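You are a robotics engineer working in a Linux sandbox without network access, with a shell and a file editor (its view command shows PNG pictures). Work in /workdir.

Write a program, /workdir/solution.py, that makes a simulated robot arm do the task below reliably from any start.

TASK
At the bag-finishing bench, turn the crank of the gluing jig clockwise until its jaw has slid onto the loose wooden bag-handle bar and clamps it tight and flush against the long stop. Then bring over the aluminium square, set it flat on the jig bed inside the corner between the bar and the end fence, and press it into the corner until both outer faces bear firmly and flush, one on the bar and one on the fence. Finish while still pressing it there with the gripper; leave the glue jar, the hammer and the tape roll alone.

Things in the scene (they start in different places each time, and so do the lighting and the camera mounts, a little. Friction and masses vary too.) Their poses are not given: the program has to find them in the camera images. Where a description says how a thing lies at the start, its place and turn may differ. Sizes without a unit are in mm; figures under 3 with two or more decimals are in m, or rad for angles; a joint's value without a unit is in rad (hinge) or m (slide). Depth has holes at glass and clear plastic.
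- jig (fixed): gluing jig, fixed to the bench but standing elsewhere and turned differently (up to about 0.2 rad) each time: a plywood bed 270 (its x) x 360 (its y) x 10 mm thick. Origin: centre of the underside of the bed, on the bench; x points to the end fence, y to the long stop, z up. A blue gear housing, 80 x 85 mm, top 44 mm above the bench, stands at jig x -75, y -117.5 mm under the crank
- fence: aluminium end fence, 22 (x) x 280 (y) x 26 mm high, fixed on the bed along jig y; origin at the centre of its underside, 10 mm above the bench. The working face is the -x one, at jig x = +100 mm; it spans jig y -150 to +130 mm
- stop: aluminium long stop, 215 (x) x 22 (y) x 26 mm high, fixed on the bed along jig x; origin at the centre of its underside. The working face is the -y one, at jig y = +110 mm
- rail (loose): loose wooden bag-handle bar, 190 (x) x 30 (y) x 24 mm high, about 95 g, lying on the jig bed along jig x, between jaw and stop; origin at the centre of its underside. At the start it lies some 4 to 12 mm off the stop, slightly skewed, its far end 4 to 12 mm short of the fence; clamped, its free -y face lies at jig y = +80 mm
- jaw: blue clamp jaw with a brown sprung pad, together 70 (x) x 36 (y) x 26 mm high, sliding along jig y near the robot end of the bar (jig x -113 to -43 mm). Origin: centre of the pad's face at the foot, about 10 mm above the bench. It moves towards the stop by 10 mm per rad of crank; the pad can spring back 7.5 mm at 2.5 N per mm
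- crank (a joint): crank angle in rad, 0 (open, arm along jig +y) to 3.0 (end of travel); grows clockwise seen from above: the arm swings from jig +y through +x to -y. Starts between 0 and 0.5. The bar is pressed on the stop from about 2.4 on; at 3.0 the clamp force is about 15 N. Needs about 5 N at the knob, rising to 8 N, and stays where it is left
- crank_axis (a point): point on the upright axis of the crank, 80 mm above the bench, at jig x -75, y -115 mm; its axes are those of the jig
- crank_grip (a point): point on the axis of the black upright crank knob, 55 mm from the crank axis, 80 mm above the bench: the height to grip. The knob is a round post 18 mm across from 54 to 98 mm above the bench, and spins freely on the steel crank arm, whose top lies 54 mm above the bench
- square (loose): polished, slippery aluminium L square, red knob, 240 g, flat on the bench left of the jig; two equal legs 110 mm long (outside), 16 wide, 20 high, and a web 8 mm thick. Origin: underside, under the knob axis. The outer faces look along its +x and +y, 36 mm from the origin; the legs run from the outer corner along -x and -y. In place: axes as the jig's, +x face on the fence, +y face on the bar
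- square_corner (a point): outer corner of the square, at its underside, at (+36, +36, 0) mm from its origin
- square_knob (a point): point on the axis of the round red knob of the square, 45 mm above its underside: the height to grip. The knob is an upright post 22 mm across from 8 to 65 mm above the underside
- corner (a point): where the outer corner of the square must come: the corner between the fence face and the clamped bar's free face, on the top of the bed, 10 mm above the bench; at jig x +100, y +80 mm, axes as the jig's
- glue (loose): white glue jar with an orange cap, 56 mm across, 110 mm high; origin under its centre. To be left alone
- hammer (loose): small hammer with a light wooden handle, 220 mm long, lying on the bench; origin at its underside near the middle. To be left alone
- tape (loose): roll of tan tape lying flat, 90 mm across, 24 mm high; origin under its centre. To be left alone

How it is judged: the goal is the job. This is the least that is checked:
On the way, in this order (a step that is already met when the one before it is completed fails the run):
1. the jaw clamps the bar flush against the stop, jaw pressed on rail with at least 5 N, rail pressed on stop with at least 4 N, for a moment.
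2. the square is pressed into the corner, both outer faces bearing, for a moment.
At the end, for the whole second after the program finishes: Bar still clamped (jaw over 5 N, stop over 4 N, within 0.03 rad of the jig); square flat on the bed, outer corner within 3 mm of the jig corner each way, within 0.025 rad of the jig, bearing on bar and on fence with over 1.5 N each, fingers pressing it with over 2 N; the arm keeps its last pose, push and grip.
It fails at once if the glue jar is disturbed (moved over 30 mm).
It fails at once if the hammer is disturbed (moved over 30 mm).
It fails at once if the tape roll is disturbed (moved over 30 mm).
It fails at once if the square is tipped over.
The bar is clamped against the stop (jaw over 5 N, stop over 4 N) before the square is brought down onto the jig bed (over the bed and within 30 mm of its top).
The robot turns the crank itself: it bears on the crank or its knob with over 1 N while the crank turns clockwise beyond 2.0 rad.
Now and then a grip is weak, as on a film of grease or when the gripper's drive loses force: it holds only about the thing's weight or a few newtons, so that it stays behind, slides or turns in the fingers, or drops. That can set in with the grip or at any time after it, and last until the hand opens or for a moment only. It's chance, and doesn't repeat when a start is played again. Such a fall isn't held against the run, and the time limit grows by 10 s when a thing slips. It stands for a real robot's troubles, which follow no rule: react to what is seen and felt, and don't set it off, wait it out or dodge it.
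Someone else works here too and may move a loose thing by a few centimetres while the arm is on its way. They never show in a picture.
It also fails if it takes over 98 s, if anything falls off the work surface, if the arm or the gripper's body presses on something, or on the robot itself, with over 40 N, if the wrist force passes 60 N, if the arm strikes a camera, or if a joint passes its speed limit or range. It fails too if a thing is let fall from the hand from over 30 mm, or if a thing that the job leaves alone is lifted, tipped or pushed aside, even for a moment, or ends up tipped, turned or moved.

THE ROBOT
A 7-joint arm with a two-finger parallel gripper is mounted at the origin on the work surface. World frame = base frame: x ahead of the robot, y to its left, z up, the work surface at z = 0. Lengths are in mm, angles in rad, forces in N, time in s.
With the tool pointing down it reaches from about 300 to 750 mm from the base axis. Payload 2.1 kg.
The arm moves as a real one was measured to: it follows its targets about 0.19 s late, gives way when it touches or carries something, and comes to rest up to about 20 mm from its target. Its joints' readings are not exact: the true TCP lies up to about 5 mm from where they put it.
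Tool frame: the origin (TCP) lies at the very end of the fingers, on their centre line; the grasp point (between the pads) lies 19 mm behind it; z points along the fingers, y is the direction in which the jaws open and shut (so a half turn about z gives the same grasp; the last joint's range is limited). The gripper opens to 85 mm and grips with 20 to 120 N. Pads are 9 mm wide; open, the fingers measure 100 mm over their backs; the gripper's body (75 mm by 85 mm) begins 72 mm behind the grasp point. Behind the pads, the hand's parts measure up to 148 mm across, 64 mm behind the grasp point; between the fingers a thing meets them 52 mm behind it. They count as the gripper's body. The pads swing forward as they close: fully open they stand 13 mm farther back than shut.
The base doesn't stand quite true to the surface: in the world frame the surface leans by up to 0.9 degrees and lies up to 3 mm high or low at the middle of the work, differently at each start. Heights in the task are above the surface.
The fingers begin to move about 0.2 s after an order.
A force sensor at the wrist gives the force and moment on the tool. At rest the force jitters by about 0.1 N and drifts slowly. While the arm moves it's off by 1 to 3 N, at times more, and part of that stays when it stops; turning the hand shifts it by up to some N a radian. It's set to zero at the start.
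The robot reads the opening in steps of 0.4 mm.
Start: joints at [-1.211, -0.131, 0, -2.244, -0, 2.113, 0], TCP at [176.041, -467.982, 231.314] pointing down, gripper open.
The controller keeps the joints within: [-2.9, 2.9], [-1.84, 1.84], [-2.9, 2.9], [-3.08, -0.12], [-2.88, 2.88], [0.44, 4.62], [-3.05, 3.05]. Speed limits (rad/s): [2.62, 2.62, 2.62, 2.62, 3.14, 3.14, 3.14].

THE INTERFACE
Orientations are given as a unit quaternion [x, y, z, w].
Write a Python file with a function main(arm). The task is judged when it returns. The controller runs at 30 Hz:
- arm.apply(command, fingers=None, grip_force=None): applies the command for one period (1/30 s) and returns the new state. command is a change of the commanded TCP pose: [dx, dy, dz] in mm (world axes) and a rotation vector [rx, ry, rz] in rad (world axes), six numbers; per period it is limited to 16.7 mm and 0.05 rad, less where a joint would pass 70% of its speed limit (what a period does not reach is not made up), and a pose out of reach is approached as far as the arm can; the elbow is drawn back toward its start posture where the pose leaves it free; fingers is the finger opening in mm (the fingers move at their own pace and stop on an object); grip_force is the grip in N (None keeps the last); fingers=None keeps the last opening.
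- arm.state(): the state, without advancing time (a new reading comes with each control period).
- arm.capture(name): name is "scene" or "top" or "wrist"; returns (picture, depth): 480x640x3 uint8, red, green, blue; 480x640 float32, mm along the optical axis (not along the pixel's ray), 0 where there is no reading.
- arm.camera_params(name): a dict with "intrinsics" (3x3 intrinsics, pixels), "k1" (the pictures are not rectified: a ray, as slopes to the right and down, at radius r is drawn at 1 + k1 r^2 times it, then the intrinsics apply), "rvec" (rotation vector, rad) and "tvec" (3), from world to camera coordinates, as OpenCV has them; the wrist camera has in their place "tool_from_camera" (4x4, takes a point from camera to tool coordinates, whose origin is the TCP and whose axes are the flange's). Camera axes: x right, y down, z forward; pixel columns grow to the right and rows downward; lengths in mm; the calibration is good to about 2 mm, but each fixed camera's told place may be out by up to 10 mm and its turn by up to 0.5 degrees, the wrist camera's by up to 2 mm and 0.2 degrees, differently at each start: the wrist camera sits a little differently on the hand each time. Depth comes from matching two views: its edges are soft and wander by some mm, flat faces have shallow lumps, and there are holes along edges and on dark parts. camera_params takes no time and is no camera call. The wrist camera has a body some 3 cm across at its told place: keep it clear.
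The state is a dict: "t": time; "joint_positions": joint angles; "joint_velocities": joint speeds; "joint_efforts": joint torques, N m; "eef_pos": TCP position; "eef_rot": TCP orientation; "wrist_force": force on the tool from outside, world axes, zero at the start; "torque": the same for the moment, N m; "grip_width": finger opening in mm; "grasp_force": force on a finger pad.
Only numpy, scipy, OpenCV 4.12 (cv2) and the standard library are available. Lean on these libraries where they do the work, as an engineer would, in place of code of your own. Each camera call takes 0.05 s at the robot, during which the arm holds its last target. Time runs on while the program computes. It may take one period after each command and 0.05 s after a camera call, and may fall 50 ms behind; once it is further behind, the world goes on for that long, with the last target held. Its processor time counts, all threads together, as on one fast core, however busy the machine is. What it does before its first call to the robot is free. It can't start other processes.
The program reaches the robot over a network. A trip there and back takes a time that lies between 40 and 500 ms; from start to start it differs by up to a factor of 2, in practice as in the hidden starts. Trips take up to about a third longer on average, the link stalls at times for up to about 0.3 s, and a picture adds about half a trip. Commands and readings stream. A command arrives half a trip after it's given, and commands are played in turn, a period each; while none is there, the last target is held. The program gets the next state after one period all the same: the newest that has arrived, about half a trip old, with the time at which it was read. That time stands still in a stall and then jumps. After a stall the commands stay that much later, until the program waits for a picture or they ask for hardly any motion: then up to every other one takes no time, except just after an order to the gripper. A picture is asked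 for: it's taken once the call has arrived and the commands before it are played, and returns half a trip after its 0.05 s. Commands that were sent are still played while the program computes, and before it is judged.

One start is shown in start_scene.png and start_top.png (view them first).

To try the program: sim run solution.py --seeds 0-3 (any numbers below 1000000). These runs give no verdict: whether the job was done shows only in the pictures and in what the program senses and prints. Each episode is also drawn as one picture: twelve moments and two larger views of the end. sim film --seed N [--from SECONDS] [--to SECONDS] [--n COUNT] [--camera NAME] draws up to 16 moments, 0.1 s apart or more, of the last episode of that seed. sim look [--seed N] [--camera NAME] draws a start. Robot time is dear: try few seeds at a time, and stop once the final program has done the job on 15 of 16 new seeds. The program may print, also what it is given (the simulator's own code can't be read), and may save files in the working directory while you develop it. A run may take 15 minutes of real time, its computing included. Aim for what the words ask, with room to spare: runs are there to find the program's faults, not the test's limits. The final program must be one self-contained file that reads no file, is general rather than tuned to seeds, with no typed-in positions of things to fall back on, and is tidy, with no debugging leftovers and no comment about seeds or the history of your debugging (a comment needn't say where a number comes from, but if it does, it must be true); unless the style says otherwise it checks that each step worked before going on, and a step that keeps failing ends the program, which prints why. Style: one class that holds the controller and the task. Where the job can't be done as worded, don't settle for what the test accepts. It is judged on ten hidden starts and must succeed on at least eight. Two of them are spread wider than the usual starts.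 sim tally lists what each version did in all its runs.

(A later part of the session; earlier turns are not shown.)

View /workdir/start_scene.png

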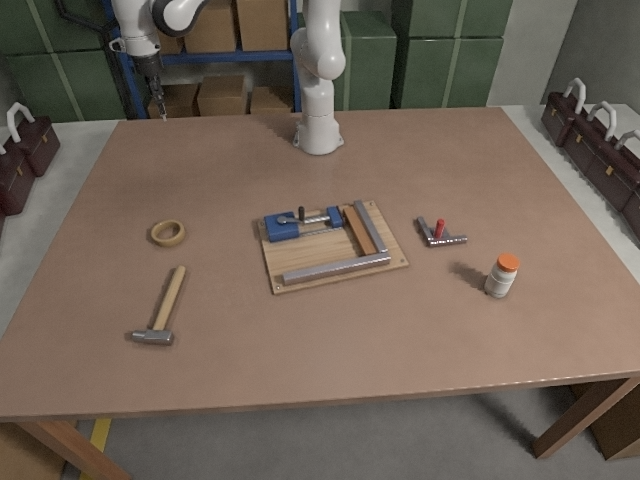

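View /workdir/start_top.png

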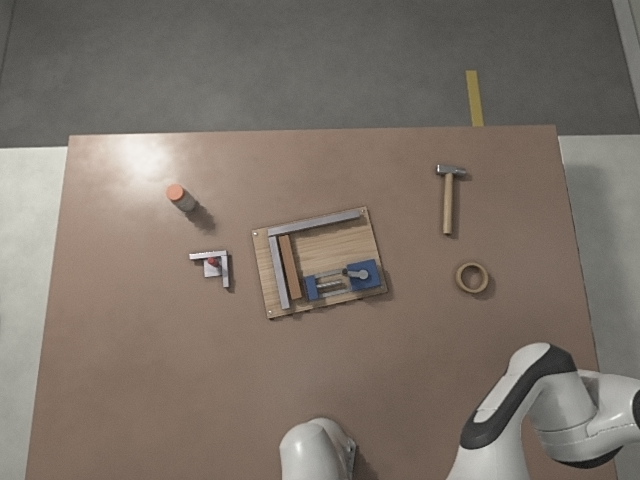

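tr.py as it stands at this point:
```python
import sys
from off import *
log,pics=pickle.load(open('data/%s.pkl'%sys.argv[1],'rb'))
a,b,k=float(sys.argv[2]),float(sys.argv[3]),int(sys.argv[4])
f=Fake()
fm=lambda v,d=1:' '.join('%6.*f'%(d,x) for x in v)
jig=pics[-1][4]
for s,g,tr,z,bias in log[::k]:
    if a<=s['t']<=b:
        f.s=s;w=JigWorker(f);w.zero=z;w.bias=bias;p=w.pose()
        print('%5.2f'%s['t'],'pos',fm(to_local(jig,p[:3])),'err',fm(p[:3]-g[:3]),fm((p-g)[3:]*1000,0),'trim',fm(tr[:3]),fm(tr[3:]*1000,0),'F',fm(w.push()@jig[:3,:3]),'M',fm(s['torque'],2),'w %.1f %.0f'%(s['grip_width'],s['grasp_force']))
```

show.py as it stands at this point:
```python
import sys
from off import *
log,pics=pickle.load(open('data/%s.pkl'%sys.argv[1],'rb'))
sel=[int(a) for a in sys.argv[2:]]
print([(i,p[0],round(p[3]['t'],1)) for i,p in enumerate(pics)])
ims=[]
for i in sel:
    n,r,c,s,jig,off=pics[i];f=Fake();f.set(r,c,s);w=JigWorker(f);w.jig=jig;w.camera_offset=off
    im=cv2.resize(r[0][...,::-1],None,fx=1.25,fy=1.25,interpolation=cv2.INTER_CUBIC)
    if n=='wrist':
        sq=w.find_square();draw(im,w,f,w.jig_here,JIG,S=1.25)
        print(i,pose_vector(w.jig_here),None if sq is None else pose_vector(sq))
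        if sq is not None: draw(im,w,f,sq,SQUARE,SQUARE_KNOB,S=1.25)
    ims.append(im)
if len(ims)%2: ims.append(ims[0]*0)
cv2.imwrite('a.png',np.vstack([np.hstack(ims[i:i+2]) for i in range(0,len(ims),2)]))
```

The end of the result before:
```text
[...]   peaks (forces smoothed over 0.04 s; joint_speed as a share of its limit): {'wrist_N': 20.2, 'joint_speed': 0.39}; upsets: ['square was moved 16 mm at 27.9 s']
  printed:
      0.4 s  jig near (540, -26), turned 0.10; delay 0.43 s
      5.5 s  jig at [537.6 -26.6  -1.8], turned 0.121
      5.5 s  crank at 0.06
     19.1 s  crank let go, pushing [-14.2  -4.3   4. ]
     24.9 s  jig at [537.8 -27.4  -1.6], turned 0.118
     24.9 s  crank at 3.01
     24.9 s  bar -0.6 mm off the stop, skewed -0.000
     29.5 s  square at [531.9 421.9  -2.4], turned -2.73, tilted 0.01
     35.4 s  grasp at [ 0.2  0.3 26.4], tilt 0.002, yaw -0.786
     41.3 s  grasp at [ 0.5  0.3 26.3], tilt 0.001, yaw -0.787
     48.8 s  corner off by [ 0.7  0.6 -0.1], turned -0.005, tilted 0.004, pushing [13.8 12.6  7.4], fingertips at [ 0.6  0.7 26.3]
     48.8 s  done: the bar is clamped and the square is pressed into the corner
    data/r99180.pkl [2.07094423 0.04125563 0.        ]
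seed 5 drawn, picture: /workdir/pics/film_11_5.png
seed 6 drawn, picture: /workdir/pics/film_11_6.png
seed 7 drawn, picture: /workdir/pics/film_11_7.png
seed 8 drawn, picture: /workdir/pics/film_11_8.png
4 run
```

```bash
cd /workdir; python3 tr.py r57953 36 45 6; python3 tr.py r49163 36 45 8;python3 show.py r57953 12 13
```

View /workdir/a.png

```text
36.17 pos   46.7   35.2   98.2 err   -5.0    3.0    3.6      8     -3    -22 trim    0.0    0.0    3.0      0      0      0 F    0.0    0.0    2.3 M  -0.41  -0.08   0.14 w 20.0 49
36.36 pos   45.5   35.1   95.1 err   -6.2    2.7   14.0      8      2    -22 trim    0.0    0.0    3.0      0      0      0 F   -0.0    0.3    2.2 M  -0.40  -0.10   0.13 w 20.0 49
36.58 pos   41.8   34.2   85.3 err  -10.1    1.8   22.4      9     16    -23 trim    0.0    0.0    3.0      0      0      0 F    0.4    0.2    1.6 M  -0.43  -0.09   0.14 w 20.0 49
36.77 pos   40.9   34.2   70.3 err  -11.0    1.5   23.3     10     23    -23 trim    0.0    0.0    3.0      0      0      0 F    0.1    0.5    2.6 M  -0.40  -0.15   0.16 w 20.0 49
36.96 pos   41.2   34.7   52.3 err  -10.8    1.9   12.7     10     25    -22 trim    0.0    0.0    3.0      0      0      0 F   -0.1    0.0    3.0 M  -0.40  -0.17   0.16 w 20.0 49
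37.17 pos   40.9   34.8   38.2 err  -11.1    2.0   -1.2      9     26    -20 trim    0.0    0.0    3.0      0      0      0 F    7.6    0.1  -15.4 M  -0.42   1.70   0.13 w 20.0 52
37.19 pos   41.0   34.8   38.3 err  -11.0    2.0   -1.1      9     26    -20 trim    0.0    0.0    3.0      0      0      0 F    1.4    0.7   -1.9 M  -0.82   0.17   0.12 w 20.0 50
37.57 pos   41.9   34.3   38.6 err  -10.1    1.4   -0.8      6     25    -19 trim   -0.0    0.0    2.5      0      0      0 F   -0.3    0.3    2.3 M  -0.43  -0.16   0.15 w 20.4 41
37.77 pos   41.9   34.0   38.5 err  -10.2    1.2   -0.9      5     25    -18 trim   -0.0    0.0    1.8      0      0      0 F    0.0    0.1    2.2 M  -0.40  -0.15   0.14 w 20.4 37
37.98 pos   41.9   33.8   38.4 err  -10.2    0.9   -1.0      3     25    -18 trim   -0.0    0.0    1.4      0      0      0 F   -0.1   -0.1    1.4 M  -0.34  -0.12   0.15 w 20.4 37
38.17 pos   42.0   33.6   38.4 err  -10.1    0.8   -1.0      2     25    -17 trim   -0.0    0.0    1.4      0      0      0 F    0.3   -0.1    1.3 M  -0.28  -0.09   0.16 w 20.4 37
38.37 pos   42.1   33.5   38.4 err  -10.0    0.7   -1.0      1     25    -16 trim    4.4   -0.3   -1.1     -0     -6      4 F    0.3   -0.1    0.9 M  -0.26  -0.08   0.17 w 20.4 37
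38.57 pos   42.2   33.4   38.4 err   -9.9    0.6   -1.0     -0     24    -15 trim    8.9   -0.5   -3.5     -0    -13      8 F    0.5    0.1    0.5 M  -0.25  -0.06   0.16 w 20.4 37
38.77 pos   42.9   33.3   38.3 err   -9.2    0.4   -1.1     -1     22    -13 trim   11.2   -0.6   -4.5      0    -17     10 F    0.9    0.5   -0.1 M  -0.30   0.06   0.17 w 20.4 37
38.98 pos   47.2   32.8   37.9 err   -4.9   -0.5   -1.6     -1     13     -8 trim   14.4   -0.4   -6.6      1    -21     13 F    1.1    0.2   -1.1 M  -0.27   0.14   0.14 w 20.4 37
39.17 pos   49.9   32.7   37.7 err   -2.3   -0.8   -1.8     -1      9     -6 trim   13.8    0.1   -6.6      1    -22     14 F    1.6    0.4   -1.9 M  -0.30   0.19   0.15 w 20.4 37
39.37 pos   53.2   32.8   37.4 err    0.9   -1.2   -2.0     -1      4     -4 trim   14.4    0.2   -7.2      1    -23     15 F    1.4    0.3   -3.0 M  -0.31   0.26   0.16 w 20.4 37
39.58 pos   54.2   32.9   37.4 err   -0.9   -3.4   -2.0     -1      2     -3 trim   14.4    0.2   -7.2      1    -23     15 F    1.8    0.5   -3.0 M  -0.35   0.30   0.12 w 20.4 37
39.77 pos   54.5   32.9   37.4 err   -5.3   -7.5   -2.1     -1      1     -2 trim   14.4    0.2   -7.2      1    -23     15 F    2.0    0.8   -3.1 M  -0.40   0.37   0.13 w 20.4 37
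39.97 pos   55.6   33.3   37.4 err   -9.2  -11.4   -2.1     -2      0     -1 trim   14.4    0.2   -7.2      1    -23     15 F    1.9    1.2   -3.2 M  -0.53   0.36   0.15 w 20.4 37
40.17 pos   59.6   35.7   37.3 err   -8.1  -12.0   -2.1     -3     -4      3 trim   14.4    0.2   -7.2      1    -23     15 F    1.0    1.2   -3.0 M  -0.69   0.45   0.14 w 20.4 37
40.37 pos   64.7   39.4   36.9 err   -3.2   -9.1   -2.6     -5     -9      9 trim   14.4    0.2   -7.2      1    -23     15 F    5.1    3.0   -4.0 M  -1.14   1.39   0.12 w 20.4 37
40.56 pos   65.4   38.9   35.0 err   -2.5   -9.7   -4.5     -7     -7     10 trim   14.4    0.2   -7.2      1    -23     15 F    5.4    3.5   -3.9 M  -1.16   1.42   0.11 w 20.7 37
40.77 pos   65.8   38.5   34.0 err   -2.1  -10.1   -5.5     -8     -6     10 trim   16.8    2.8   -8.1      8    -30     15 F    5.5    3.8   -3.7 M  -1.18   1.49   0.13 w 20.7 37
40.97 pos   65.9   38.5   33.9 err   -2.0  -10.1   -5.6     -9     -6     10 trim   21.5    7.8  -10.0     22    -43     15 F    5.6    3.9   -3.6 M  -1.15   1.47   0.13 w 20.7 37
41.17 pos   66.1   40.1   33.4 err   -1.7   -8.5   -6.0     -5     -6      6 trim   26.2   12.9  -11.9     36    -56     15 F    6.0    3.3   -3.5 M  -1.24   1.63   0.15 w 20.7 37
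41.38 pos   66.7   42.6   32.6 err   -0.9   -6.1   -6.9      2     -6      2 trim   26.2   12.9  -11.9     36    -56     15 F    9.1    5.8   -6.1 M  -1.81   2.64   0.22 w 20.4 49
41.58 pos   66.7   43.3   32.6 err   -0.8   -5.4   -6.9      5     -7      2 trim   26.2   12.9  -11.9     36    -56     15 F    9.2    6.6   -6.6 M  -2.28   2.84   0.26 w 20.4 49
41.76 pos   66.7   43.4   32.6 err   -0.8   -5.3   -6.9      6     -7      2 trim   31.2   20.8  -12.3     34    -53     14 F    9.2    6.0   -6.7 M  -2.24   2.85   0.24 w 20.4 49
41.96 pos   66.8   45.6   32.7 err   -0.5   -3.1   -6.8      6     -5      6 trim   30.6   21.7  -11.6     33    -53     13 F   12.2    7.2   -7.6 M  -2.37   3.52   0.17 w 20.4 49
42.17 pos   66.8   46.4   32.7 err   -0.5   -2.3   -6.8      6     -3      7 trim   31.7   25.0  -11.2     31    -52     10 F   12.5    8.4   -7.7 M  -2.68   3.46   0.15 w 20.4 49
42.37 pos   66.8   46.5   32.7 err   -0.5   -2.2   -6.8      5     -3      7 trim   32.1   27.2  -11.1     30    -51      9 F   12.6    9.9   -7.3 M  -3.04   3.47   0.14 w 20.4 49
42.58 pos   66.8   46.5   32.7 err   -0.5   -2.3   -6.8      4     -1      8 trim   31.9   28.0  -10.9     29    -51      7 F   13.0   10.6   -7.3 M  -3.14   3.50   0.10 w 20.4 49
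42.77 pos   66.8   46.5   32.7 err   -0.5   -2.3   -6.8      3     -1      8 trim   32.3   30.0  -10.8     29    -50      5 F   13.1   11.0   -7.4 M  -3.13   3.52   0.08 w 20.4 49
42.98 pos   66.8   46.5   32.8 err   -0.5   -2.3   -6.7      1     -1      9 trim   32.1   30.4  -10.6     28    -50      3 F   13.1   11.4   -6.9 M  -3.24   3.48   0.06 w 20.4 49
43.17 pos   66.8   46.4   32.8 err   -0.5   -2.3   -6.7      1     -1      9 trim   32.3   31.4  -10.8     28    -50      0 F   13.1   11.7   -7.1 M  -3.19   3.48   0.06 w 20.4 49
43.38 pos   66.8   46.5   32.8 err   -0.5   -2.3   -6.7     -0     -1     10 trim   32.4   31.8  -10.7     28    -50     -0 F   13.1   12.0   -6.9 M  -3.25   3.48   0.05 w 20.4 49
43.57 pos   66.8   46.4   32.8 err   -0.5   -2.3   -6.7     -1     -1     10 trim   32.4   31.8  -10.7     28    -50     -0 F   13.1   12.1   -7.0 M  -3.23   3.50   0.02 w 20.4 49
44.16 pos   66.8   46.4   32.8 err   -0.5   -2.3   -6.7     -1     -0     10 trim   32.4   31.8  -10.7     28    -50     -0 F   13.0   12.0   -6.9 M  -3.21   3.49   0.03 w 20.4 49
36.07 pos   41.7   31.7   37.5 err  -12.1   -0.2   -1.0    -11     28    -15 trim    0.0    0.0    3.0      0      0      0 F   -0.1    0.1    2.7 M  -0.16   0.05   0.05 w 20.4 41
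36.35 pos   41.9   32.3   37.2 err  -11.9    0.5   -1.4     -9     28    -15 trim   -0.0    0.0   -0.2      0      0      0 F    0.1    0.0    2.3 M  -0.16   0.09   0.03 w 20.4 41
36.62 pos   42.2   32.3   36.9 err  -11.6    0.4   -1.7     -9     27    -15 trim   -0.0    0.0   -4.5      0      0      0 F    1.0    0.4   -0.2 M  -0.08   0.27   0.06 w 20.4 42
36.88 pos   42.9   32.0   36.6 err  -10.9    0.0   -2.0     -8     25    -16 trim   -0.0    0.0   -5.1      0      0      0 F    1.5    0.3   -2.0 M  -0.08   0.34   0.06 w 20.4 42
37.15 pos   43.0   32.0   36.6 err  -10.8   -0.0   -2.0     -8     24    -16 trim    7.4    0.1   -6.1      3    -10      7 F    1.3    0.4   -1.9 M  -0.12   0.38   0.05 w 20.4 42
37.42 pos   47.7   32.5   36.2 err   -6.1   -0.0   -2.3     -7     16     -9 trim    9.3    0.1   -6.8      5    -13      8 F    1.4    0.1   -2.3 M  -0.08   0.43   0.07 w 20.4 42
37.67 pos   51.7   32.5   36.0 err   -2.9   -1.0   -2.5     -7     11     -6 trim   11.0    0.1   -7.2      7    -16     10 F    1.5    0.4   -2.8 M  -0.07   0.45   0.07 w 20.4 42
37.95 pos   53.6   32.8   35.9 err   -6.2   -5.2   -2.6     -6      8     -4 trim   11.0    0.1   -7.2      7    -16     10 F    1.6    0.7   -2.5 M  -0.21   0.44   0.04 w 20.4 42
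38.22 pos   58.6   35.6   35.8 err   -7.8   -8.5   -2.8     -5      3      0 trim   11.0    0.1   -7.2      7    -16     10 F    1.6    0.4   -2.8 M  -0.31   0.42   0.04 w 20.4 42
38.48 pos   65.6   40.1   35.6 err   -3.9   -7.6   -3.0     -3     -3      7 trim   11.0    0.1   -7.2      7    -16     10 F    3.3    2.1   -4.3 M  -0.69   1.26   0.05 w 20.4 42
38.75 pos   65.8   40.2   35.1 err   -3.7   -7.5   -3.5     -3     -3      7 trim   11.0    0.1   -7.2      7    -16     10 F    4.6    3.5   -4.3 M  -0.92   1.51   0.05 w 20.4 43
39.01 pos   65.8   40.2   35.1 err   -3.7   -7.5   -3.5     -3     -3      7 trim   14.5    3.4   -8.2     16    -26     10 F    4.6    3.5   -4.2 M  -0.91   1.51   0.04 w 20.4 43
39.27 pos   66.0   40.5   34.6 err   -3.5   -7.3   -3.9     -2     -3      7 trim   21.6   10.0  -10.2     34    -46     10 F    5.5    3.7   -4.4 M  -0.98   1.71   0.07 w 20.4 44
39.55 pos   66.9   45.2   33.2 err   -2.1   -2.7   -5.3      8     -3      2 trim   24.2   12.5  -11.0     41    -53     10 F   11.0    5.4   -8.9 M  -1.54   3.50   0.18 w 20.4 49
39.82 pos   66.9   45.2   33.2 err   -2.1   -2.7   -5.3     10     -4      1 trim   26.0   17.3   -9.9     39    -52     10 F   10.8    5.3   -8.6 M  -1.66   3.56   0.22 w 20.4 49
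40.08 pos   67.0   46.1   33.2 err   -2.0   -1.8   -5.3     11     -4      2 trim   27.9   21.9   -8.4     36    -51      9 F   12.4    7.4  -10.6 M  -2.19   4.08   0.21 w 20.4 49
40.35 pos   67.0   46.2   33.2 err   -2.0   -1.7   -5.3     11     -4      2 trim   28.7   26.2   -5.1     31    -49      9 F   12.2    8.6   -9.9 M  -2.50   4.06   0.24 w 20.4 49
40.61 pos   67.0   46.3   33.3 err   -1.9   -1.6   -5.3     11     -4      2 trim   29.9   27.9   -5.0     28    -48      8 F   11.3   10.6   -6.8 M  -3.09   3.85   0.22 w 20.4 49
40.88 pos   67.0   46.4   33.3 err   -1.9   -1.5   -5.2     11     -4      3 trim   31.6   29.7   -5.3     24    -47      7 F   11.1   12.0   -5.7 M  -3.46   3.80   0.22 w 20.4 49
41.15 pos   67.0   46.4   33.3 err   -1.9   -1.5   -5.2     10     -3      4 trim   33.2   29.6   -7.3     21    -46      6 F   11.5   12.7   -5.8 M  -3.57   3.89   0.18 w 20.4 49
41.42 pos   67.0   46.4   33.3 err   -1.9   -1.5   -5.2      9     -0      6 trim   33.4   29.8   -7.2     17    -46      4 F   12.8   13.1   -6.6 M  -3.55   4.05   0.13 w 20.4 49
41.68 pos   67.0   46.4   33.3 err   -1.9   -1.5   -5.2      9      0      7 trim   33.5   29.7   -7.9     14    -46      1 F   12.8   13.0   -6.7 M  -3.50   4.01   0.10 w 20.4 49
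41.93 pos   67.0   46.4   33.3 err   -1.9   -1.5   -5.2      7      0      6 trim   33.4   29.6   -8.0     12    -46     -1 F   13.0   13.2   -6.8 M  -3.43   4.01   0.12 w 20.4 49
42.22 pos   67.0   46.3   33.3 err   -1.9   -1.6   -5.2      5      1      5 trim   33.3   29.5   -7.9     10    -46     -2 F   13.1   13.3   -7.1 M  -3.32   4.00   0.13 w 20.4 49
42.48 pos   67.0   46.3   33.3 err   -1.9   -1.6   -5.2      4      1      4 trim   33.1   29.3   -7.8      9    -46     -3 F   13.3   13.4   -7.3 M  -3.25   4.02   0.15 w 20.4 49
42.75 pos   67.0   46.3   33.3 err   -1.9   -1.6   -5.2      4      1      3 trim   33.1   29.3   -7.8      9    -46     -3 F   13.2   13.3   -7.5 M  -3.24   4.03   0.17 w 20.4 49
[(0, 'top', 0.5), (1, 'top', 0.8), (2, 'top', 0.9), (3, 'top', 1.1), (4, 'top', 1.4), (5, 'wrist', 5.1), (6, 'wrist', 8.5), (7, 'wrist', 10.2), (8, 'wrist', 23.3), (9, 'wrist', 26.4), (10, 'wrist', 28.5), (11, 'wrist', 31.7), (12, 'wrist', 35.8), (13, 'wrist', 43.8)]
12 [ 582.6   -104.801   -4.14     0.003    0.006   -0.08 ] [632.145 -74.956  66.461   0.009   0.001  -0.113]
13 [ 582.194 -102.712   -3.928    0.004    0.004   -0.065] [650.051 -63.958   6.062   0.001   0.007  -0.056]
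```

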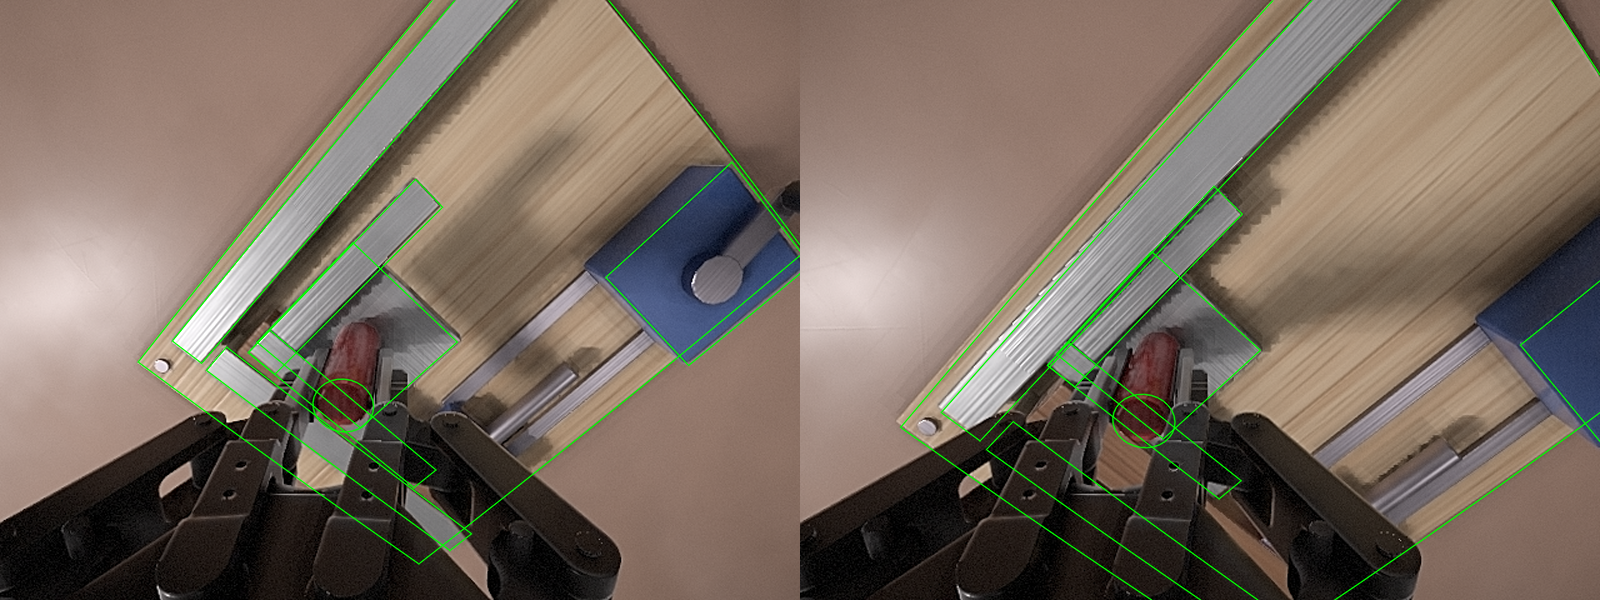

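```bash
cd /workdir; python3 tr.py r57953 36.95 37.6 1; python3 tr.py r49163 35.4 36.1 1; cat > gf.py <<'E'
import pickle,sys
for n in sys.argv[1:]:
    log,_=pickle.load(open('data/%s.pkl'%n,'rb'));last=None;o=[]
    for s,*_ in log:
        k=(round(s['grasp_force']/4)*4)
        if k!=last:o.append('%.1f:%d/%.1f'%(s['t'],k,s['grip_width']))
        last=k
    print(n,' '.join(o))
E
python3 gf.py r57953 r49163 r53240 r99180; sim tally
```

```text
36.96 pos   41.2   34.7   52.3 err  -10.8    1.9   12.7     10     25    -22 trim    0.0    0.0    3.0      0      0      0 F   -0.1    0.0    3.0 M  -0.40  -0.17   0.16 w 20.0 49
36.99 pos   41.1   34.7   49.4 err  -10.8    1.9   10.0     10     25    -22 trim    0.0    0.0    3.0      0      0      0 F   -0.3   -0.2    2.9 M  -0.41  -0.14   0.15 w 20.0 49
37.02 pos   41.1   34.8   46.7 err  -10.8    2.0    7.3     10     25    -21 trim    0.0    0.0    3.0      0      0      0 F    0.2    0.4    2.7 M  -0.42  -0.16   0.14 w 20.0 49
37.07 pos   41.0   34.8   43.7 err  -10.9    2.0    4.3     10     26    -21 trim    0.0    0.0    3.0      0      0      0 F   -0.1   -0.2    3.1 M  -0.40  -0.15   0.17 w 20.0 49
37.08 pos   41.0   34.8   42.6 err  -11.0    2.0    3.2     10     26    -21 trim    0.0    0.0    3.0      0      0      0 F   -0.3    0.1    3.0 M  -0.40  -0.19   0.17 w 20.0 49
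37.13 pos   40.9   34.8   39.7 err  -11.1    2.0    0.3     10     26    -21 trim    0.0    0.0    3.0      0      0      0 F   -0.1    0.4    3.4 M  -0.41  -0.14   0.15 w 20.0 49
37.17 pos   40.9   34.8   38.2 err  -11.1    2.0   -1.2      9     26    -20 trim    0.0    0.0    3.0      0      0      0 F    7.6    0.1  -15.4 M  -0.42   1.70   0.13 w 20.0 52
37.19 pos   41.0   34.8   38.3 err  -11.0    2.0   -1.1      9     26    -20 trim    0.0    0.0    3.0      0      0      0 F    1.4    0.7   -1.9 M  -0.82   0.17   0.12 w 20.0 50
37.19 pos   41.0   34.8   38.3 err  -11.0    2.0   -1.1      9     26    -20 trim    0.0    0.0    3.0      0      0      0 F    1.4    0.7   -1.9 M  -0.82   0.17   0.12 w 20.0 50
37.19 pos   41.0   34.8   38.3 err  -11.0    2.0   -1.1      9     26    -20 trim    0.0    0.0    3.0      0      0      0 F    1.4    0.7   -1.9 M  -0.82   0.17   0.12 w 20.0 50
37.19 pos   41.0   34.8   38.3 err  -11.0    2.0   -1.1      9     26    -20 trim    0.0    0.0    3.0      0      0      0 F    1.4    0.7   -1.9 M  -0.82   0.17   0.12 w 20.0 50
37.19 pos   41.0   34.8   38.3 err  -11.0    2.0   -1.1      9     26    -20 trim    0.0    0.0    3.0      0      0      0 F    1.4    0.7   -1.9 M  -0.82   0.17   0.12 w 20.0 50
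37.19 pos   41.0   34.8   38.3 err  -11.0    2.0   -1.1      9     26    -20 trim    0.0    0.0    3.0      0      0      0 F    1.4    0.7   -1.9 M  -0.82   0.17   0.12 w 20.0 50
37.19 pos   41.0   34.8   38.3 err  -11.0    2.0   -1.1      9     26    -20 trim    0.0    0.0    3.0      0      0      0 F    1.4    0.7   -1.9 M  -0.82   0.17   0.12 w 20.0 50
37.44 pos   41.9   34.3   38.6 err  -10.1    1.5   -0.8      7     25    -19 trim   -0.0    0.0    2.9      0      0      0 F    0.2    0.3    1.9 M  -0.45  -0.14   0.12 w 20.0 49
37.46 pos   41.9   34.3   38.6 err  -10.1    1.5   -0.8      6     25    -19 trim   -0.0    0.0    2.8      0      0      0 F    0.2    0.3    1.9 M  -0.43  -0.13   0.16 w 20.0 49
37.49 pos   41.9   34.3   38.6 err  -10.1    1.4   -0.8      6     25    -19 trim   -0.0    0.0    2.7      0      0      0 F   -0.0    0.2    2.1 M  -0.40  -0.12   0.14 w 20.0 49
37.52 pos   41.9   34.3   38.6 err  -10.1    1.5   -0.8      6     25    -19 trim   -0.0    0.0    2.6      0      0      0 F   -0.0    0.1    1.9 M  -0.43  -0.12   0.14 w 20.0 49
37.57 pos   41.9   34.3   38.6 err  -10.1    1.4   -0.8      6     25    -19 trim   -0.0    0.0    2.5      0      0      0 F   -0.3    0.3    2.3 M  -0.43  -0.16   0.15 w 20.4 41
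37.60 pos   41.9   34.3   38.6 err  -10.2    1.4   -0.8      6     25    -19 trim   -0.0    0.0    2.4      0      0      0 F   -0.0    0.2    2.2 M  -0.40  -0.14   0.14 w 20.4 38
35.42 pos   40.7   32.0   79.5 err  -12.7    0.5   23.3    -10     23    -20 trim    0.0    0.0    3.0      0      0      0 F   -0.5    0.6    2.1 M  -0.15   0.09   0.04 w 20.4 43
35.45 pos   40.6   32.0   76.9 err  -12.9    0.5   23.5    -10     24    -20 trim    0.0    0.0    3.0      0      0      0 F    0.1    0.1    2.4 M  -0.14   0.08   0.04 w 20.4 43
35.48 pos   40.6   32.0   74.2 err  -12.9    0.5   23.3    -11     25    -20 trim    0.0    0.0    3.0      0      0      0 F    0.0    0.4    2.8 M  -0.14   0.10   0.04 w 20.4 43
35.52 pos   40.7   32.0   71.2 err  -12.9    0.4   22.8    -11     25    -19 trim    0.0    0.0    3.0      0      0      0 F    0.2    0.4    2.4 M  -0.14   0.09   0.04 w 20.4 43
35.55 pos   40.7   32.0   68.2 err  -12.9    0.4   22.0    -11     26    -19 trim    0.0    0.0    3.0      0      0      0 F    0.4   -0.3    2.6 M  -0.14   0.08   0.05 w 20.4 43
35.58 pos   40.8   32.1   65.0 err  -12.9    0.4   20.8    -11     26    -19 trim    0.0    0.0    3.0      0      0      0 F    0.2   -0.6    2.8 M  -0.15   0.07   0.03 w 20.4 43
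35.61 pos   40.8   32.1   62.6 err  -13.0    0.4   20.1    -11     26    -19 trim    0.0    0.0    3.0      0      0      0 F   -0.2   -0.5    2.5 M  -0.16   0.08   0.04 w 20.4 43
35.65 pos   40.8   32.1   58.6 err  -13.0    0.4   17.4    -11     27    -18 trim    0.0    0.0    3.0      0      0      0 F   -0.0   -0.4    1.9 M  -0.15   0.07   0.05 w 20.4 43
35.67 pos   40.8   32.1   56.2 err  -13.0    0.4   16.2    -11     27    -18 trim    0.0    0.0    3.0      0      0      0 F    0.4   -0.7    2.9 M  -0.15   0.07   0.04 w 20.4 43
35.72 pos   40.8   32.1   52.3 err  -13.1    0.4   13.1    -11     28    -17 trim    0.0    0.0    3.0      0      0      0 F    0.4   -0.3    3.5 M  -0.15   0.08   0.03 w 20.4 43
35.75 pos   40.7   32.1   49.4 err  -13.2    0.4   10.6    -11     28    -17 trim    0.0    0.0    3.0      0      0      0 F    0.3   -0.2    3.7 M  -0.15   0.08   0.04 w 20.4 43
35.78 pos   40.6   32.2   46.6 err  -13.2    0.4    8.0    -11     29    -17 trim    0.0    0.0    3.0      0      0      0 F    0.4   -0.6    3.5 M  -0.15   0.07   0.04 w 20.4 43
35.81 pos   40.5   32.2   44.6 err  -13.3    0.5    6.1    -11     29    -16 trim    0.0    0.0    3.0      0      0      0 F    0.3   -0.3    3.9 M  -0.15   0.07   0.05 w 20.4 43
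35.85 pos   40.4   32.2   41.7 err  -13.4    0.5    3.2    -11     30    -16 trim    0.0    0.0    3.0      0      0      0 F    1.0   -0.1    2.8 M  -0.18   0.07   0.04 w 20.4 43
35.88 pos   40.4   32.2   39.7 err  -13.4    0.6    1.1    -11     30    -16 trim    0.0    0.0    3.0      0      0      0 F    0.3    0.2    2.8 M  -0.15   0.09   0.04 w 20.4 43
35.91 pos   40.4   32.3   38.4 err  -13.4    0.6   -0.2    -11     31    -15 trim    0.0    0.0    3.0      0      0      0 F    0.4    0.3    3.2 M  -0.16   0.07   0.03 w 20.4 43
35.95 pos   40.5   32.1   37.0 err  -13.3    0.4   -1.6    -11     31    -15 trim    0.0    0.0    3.0      0      0      0 F    1.9    0.5   -3.1 M  -0.18   0.44   0.05 w 20.4 42
35.98 pos   40.8   31.9   36.9 err  -13.0    0.2   -1.6    -11     30    -15 trim    0.0    0.0    3.0      0      0      0 F    1.0    0.2   -0.0 M  -0.02   0.22   0.07 w 20.4 42
36.02 pos   41.3   31.7   37.3 err  -12.5   -0.1   -1.3    -11     29    -15 trim    0.0    0.0    3.0      0      0      0 F    0.1    0.3    2.8 M  -0.18   0.04   0.04 w 20.4 41
36.03 pos   41.5   31.7   37.4 err  -12.3   -0.1   -1.2    -11     29    -15 trim    0.0    0.0    3.0      0      0      0 F    0.2    0.2    2.8 M  -0.18   0.07   0.05 w 20.4 41
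36.07 pos   41.7   31.7   37.5 err  -12.1   -0.2   -1.0    -11     28    -15 trim    0.0    0.0    3.0      0      0      0 F   -0.1    0.1    2.7 M  -0.16   0.05   0.05 w 20.4 41
r57953 0.0:0/85.5 11.7:4/17.8 11.7:52/15.9 18.7:0/19.6 29.9:4/21.5 30.0:48/20.0 30.0:52/20.0 30.1:48/20.0 37.2:52/20.0 37.2:48/20.0 37.6:40/20.4 37.6:36/20.4 41.3:48/20.4
r49163 0.0:0/85.5 10.7:24/16.6 10.7:52/15.9 17.2:40/16.6 17.3:0/20.7 29.7:48/20.0 30.0:52/20.0 30.1:48/20.0 34.8:44/20.4 36.0:40/20.4 38.5:44/20.4 39.5:48/20.4
r53240 0.0:0/85.5 11.0:24/16.6 11.1:52/15.9 17.6:40/16.6 17.6:0/20.7 29.4:4/21.5 29.5:48/20.0 39.8:52/20.0 40.9:48/20.0 41.0:52/20.0
r99180 0.0:0/85.5 12.9:4/17.8 12.9:52/15.9 20.1:20/17.4 20.1:4/18.5 20.1:0/25.5 33.6:48/20.0 33.7:52/20.0 34.2:48/20.0 42.7:52/20.0 44.7:48/20.0 45.1:52/20.0
version 1, probe.py: 1 runs, on seeds 0; peak wrist force 1 N, highest fall 0 mm, largest shift of a thing to be left alone 0 mm
version 2, dbg.py: 1 runs, on seeds 0; peak wrist force 15 N, highest fall 0 mm, largest shift of a thing to be left alone 0 mm
version 3, dbg.py: 1 runs, on seeds 0; peak wrist force 16 N, highest fall 0 mm, largest shift of a thing to be left alone 0 mm
version 4, dbg.py: 4 runs, on seeds 1-4; peak wrist force 23 N, highest fall 0 mm, largest shift of a thing to be left alone 0 mm
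version 5, dbg.py: 4 runs, on seeds 5-8; peak wrist force 20 N, highest fall 0 mm, largest shift of a thing to be left alone 0 mm
The program as it stands hasn't run.
```

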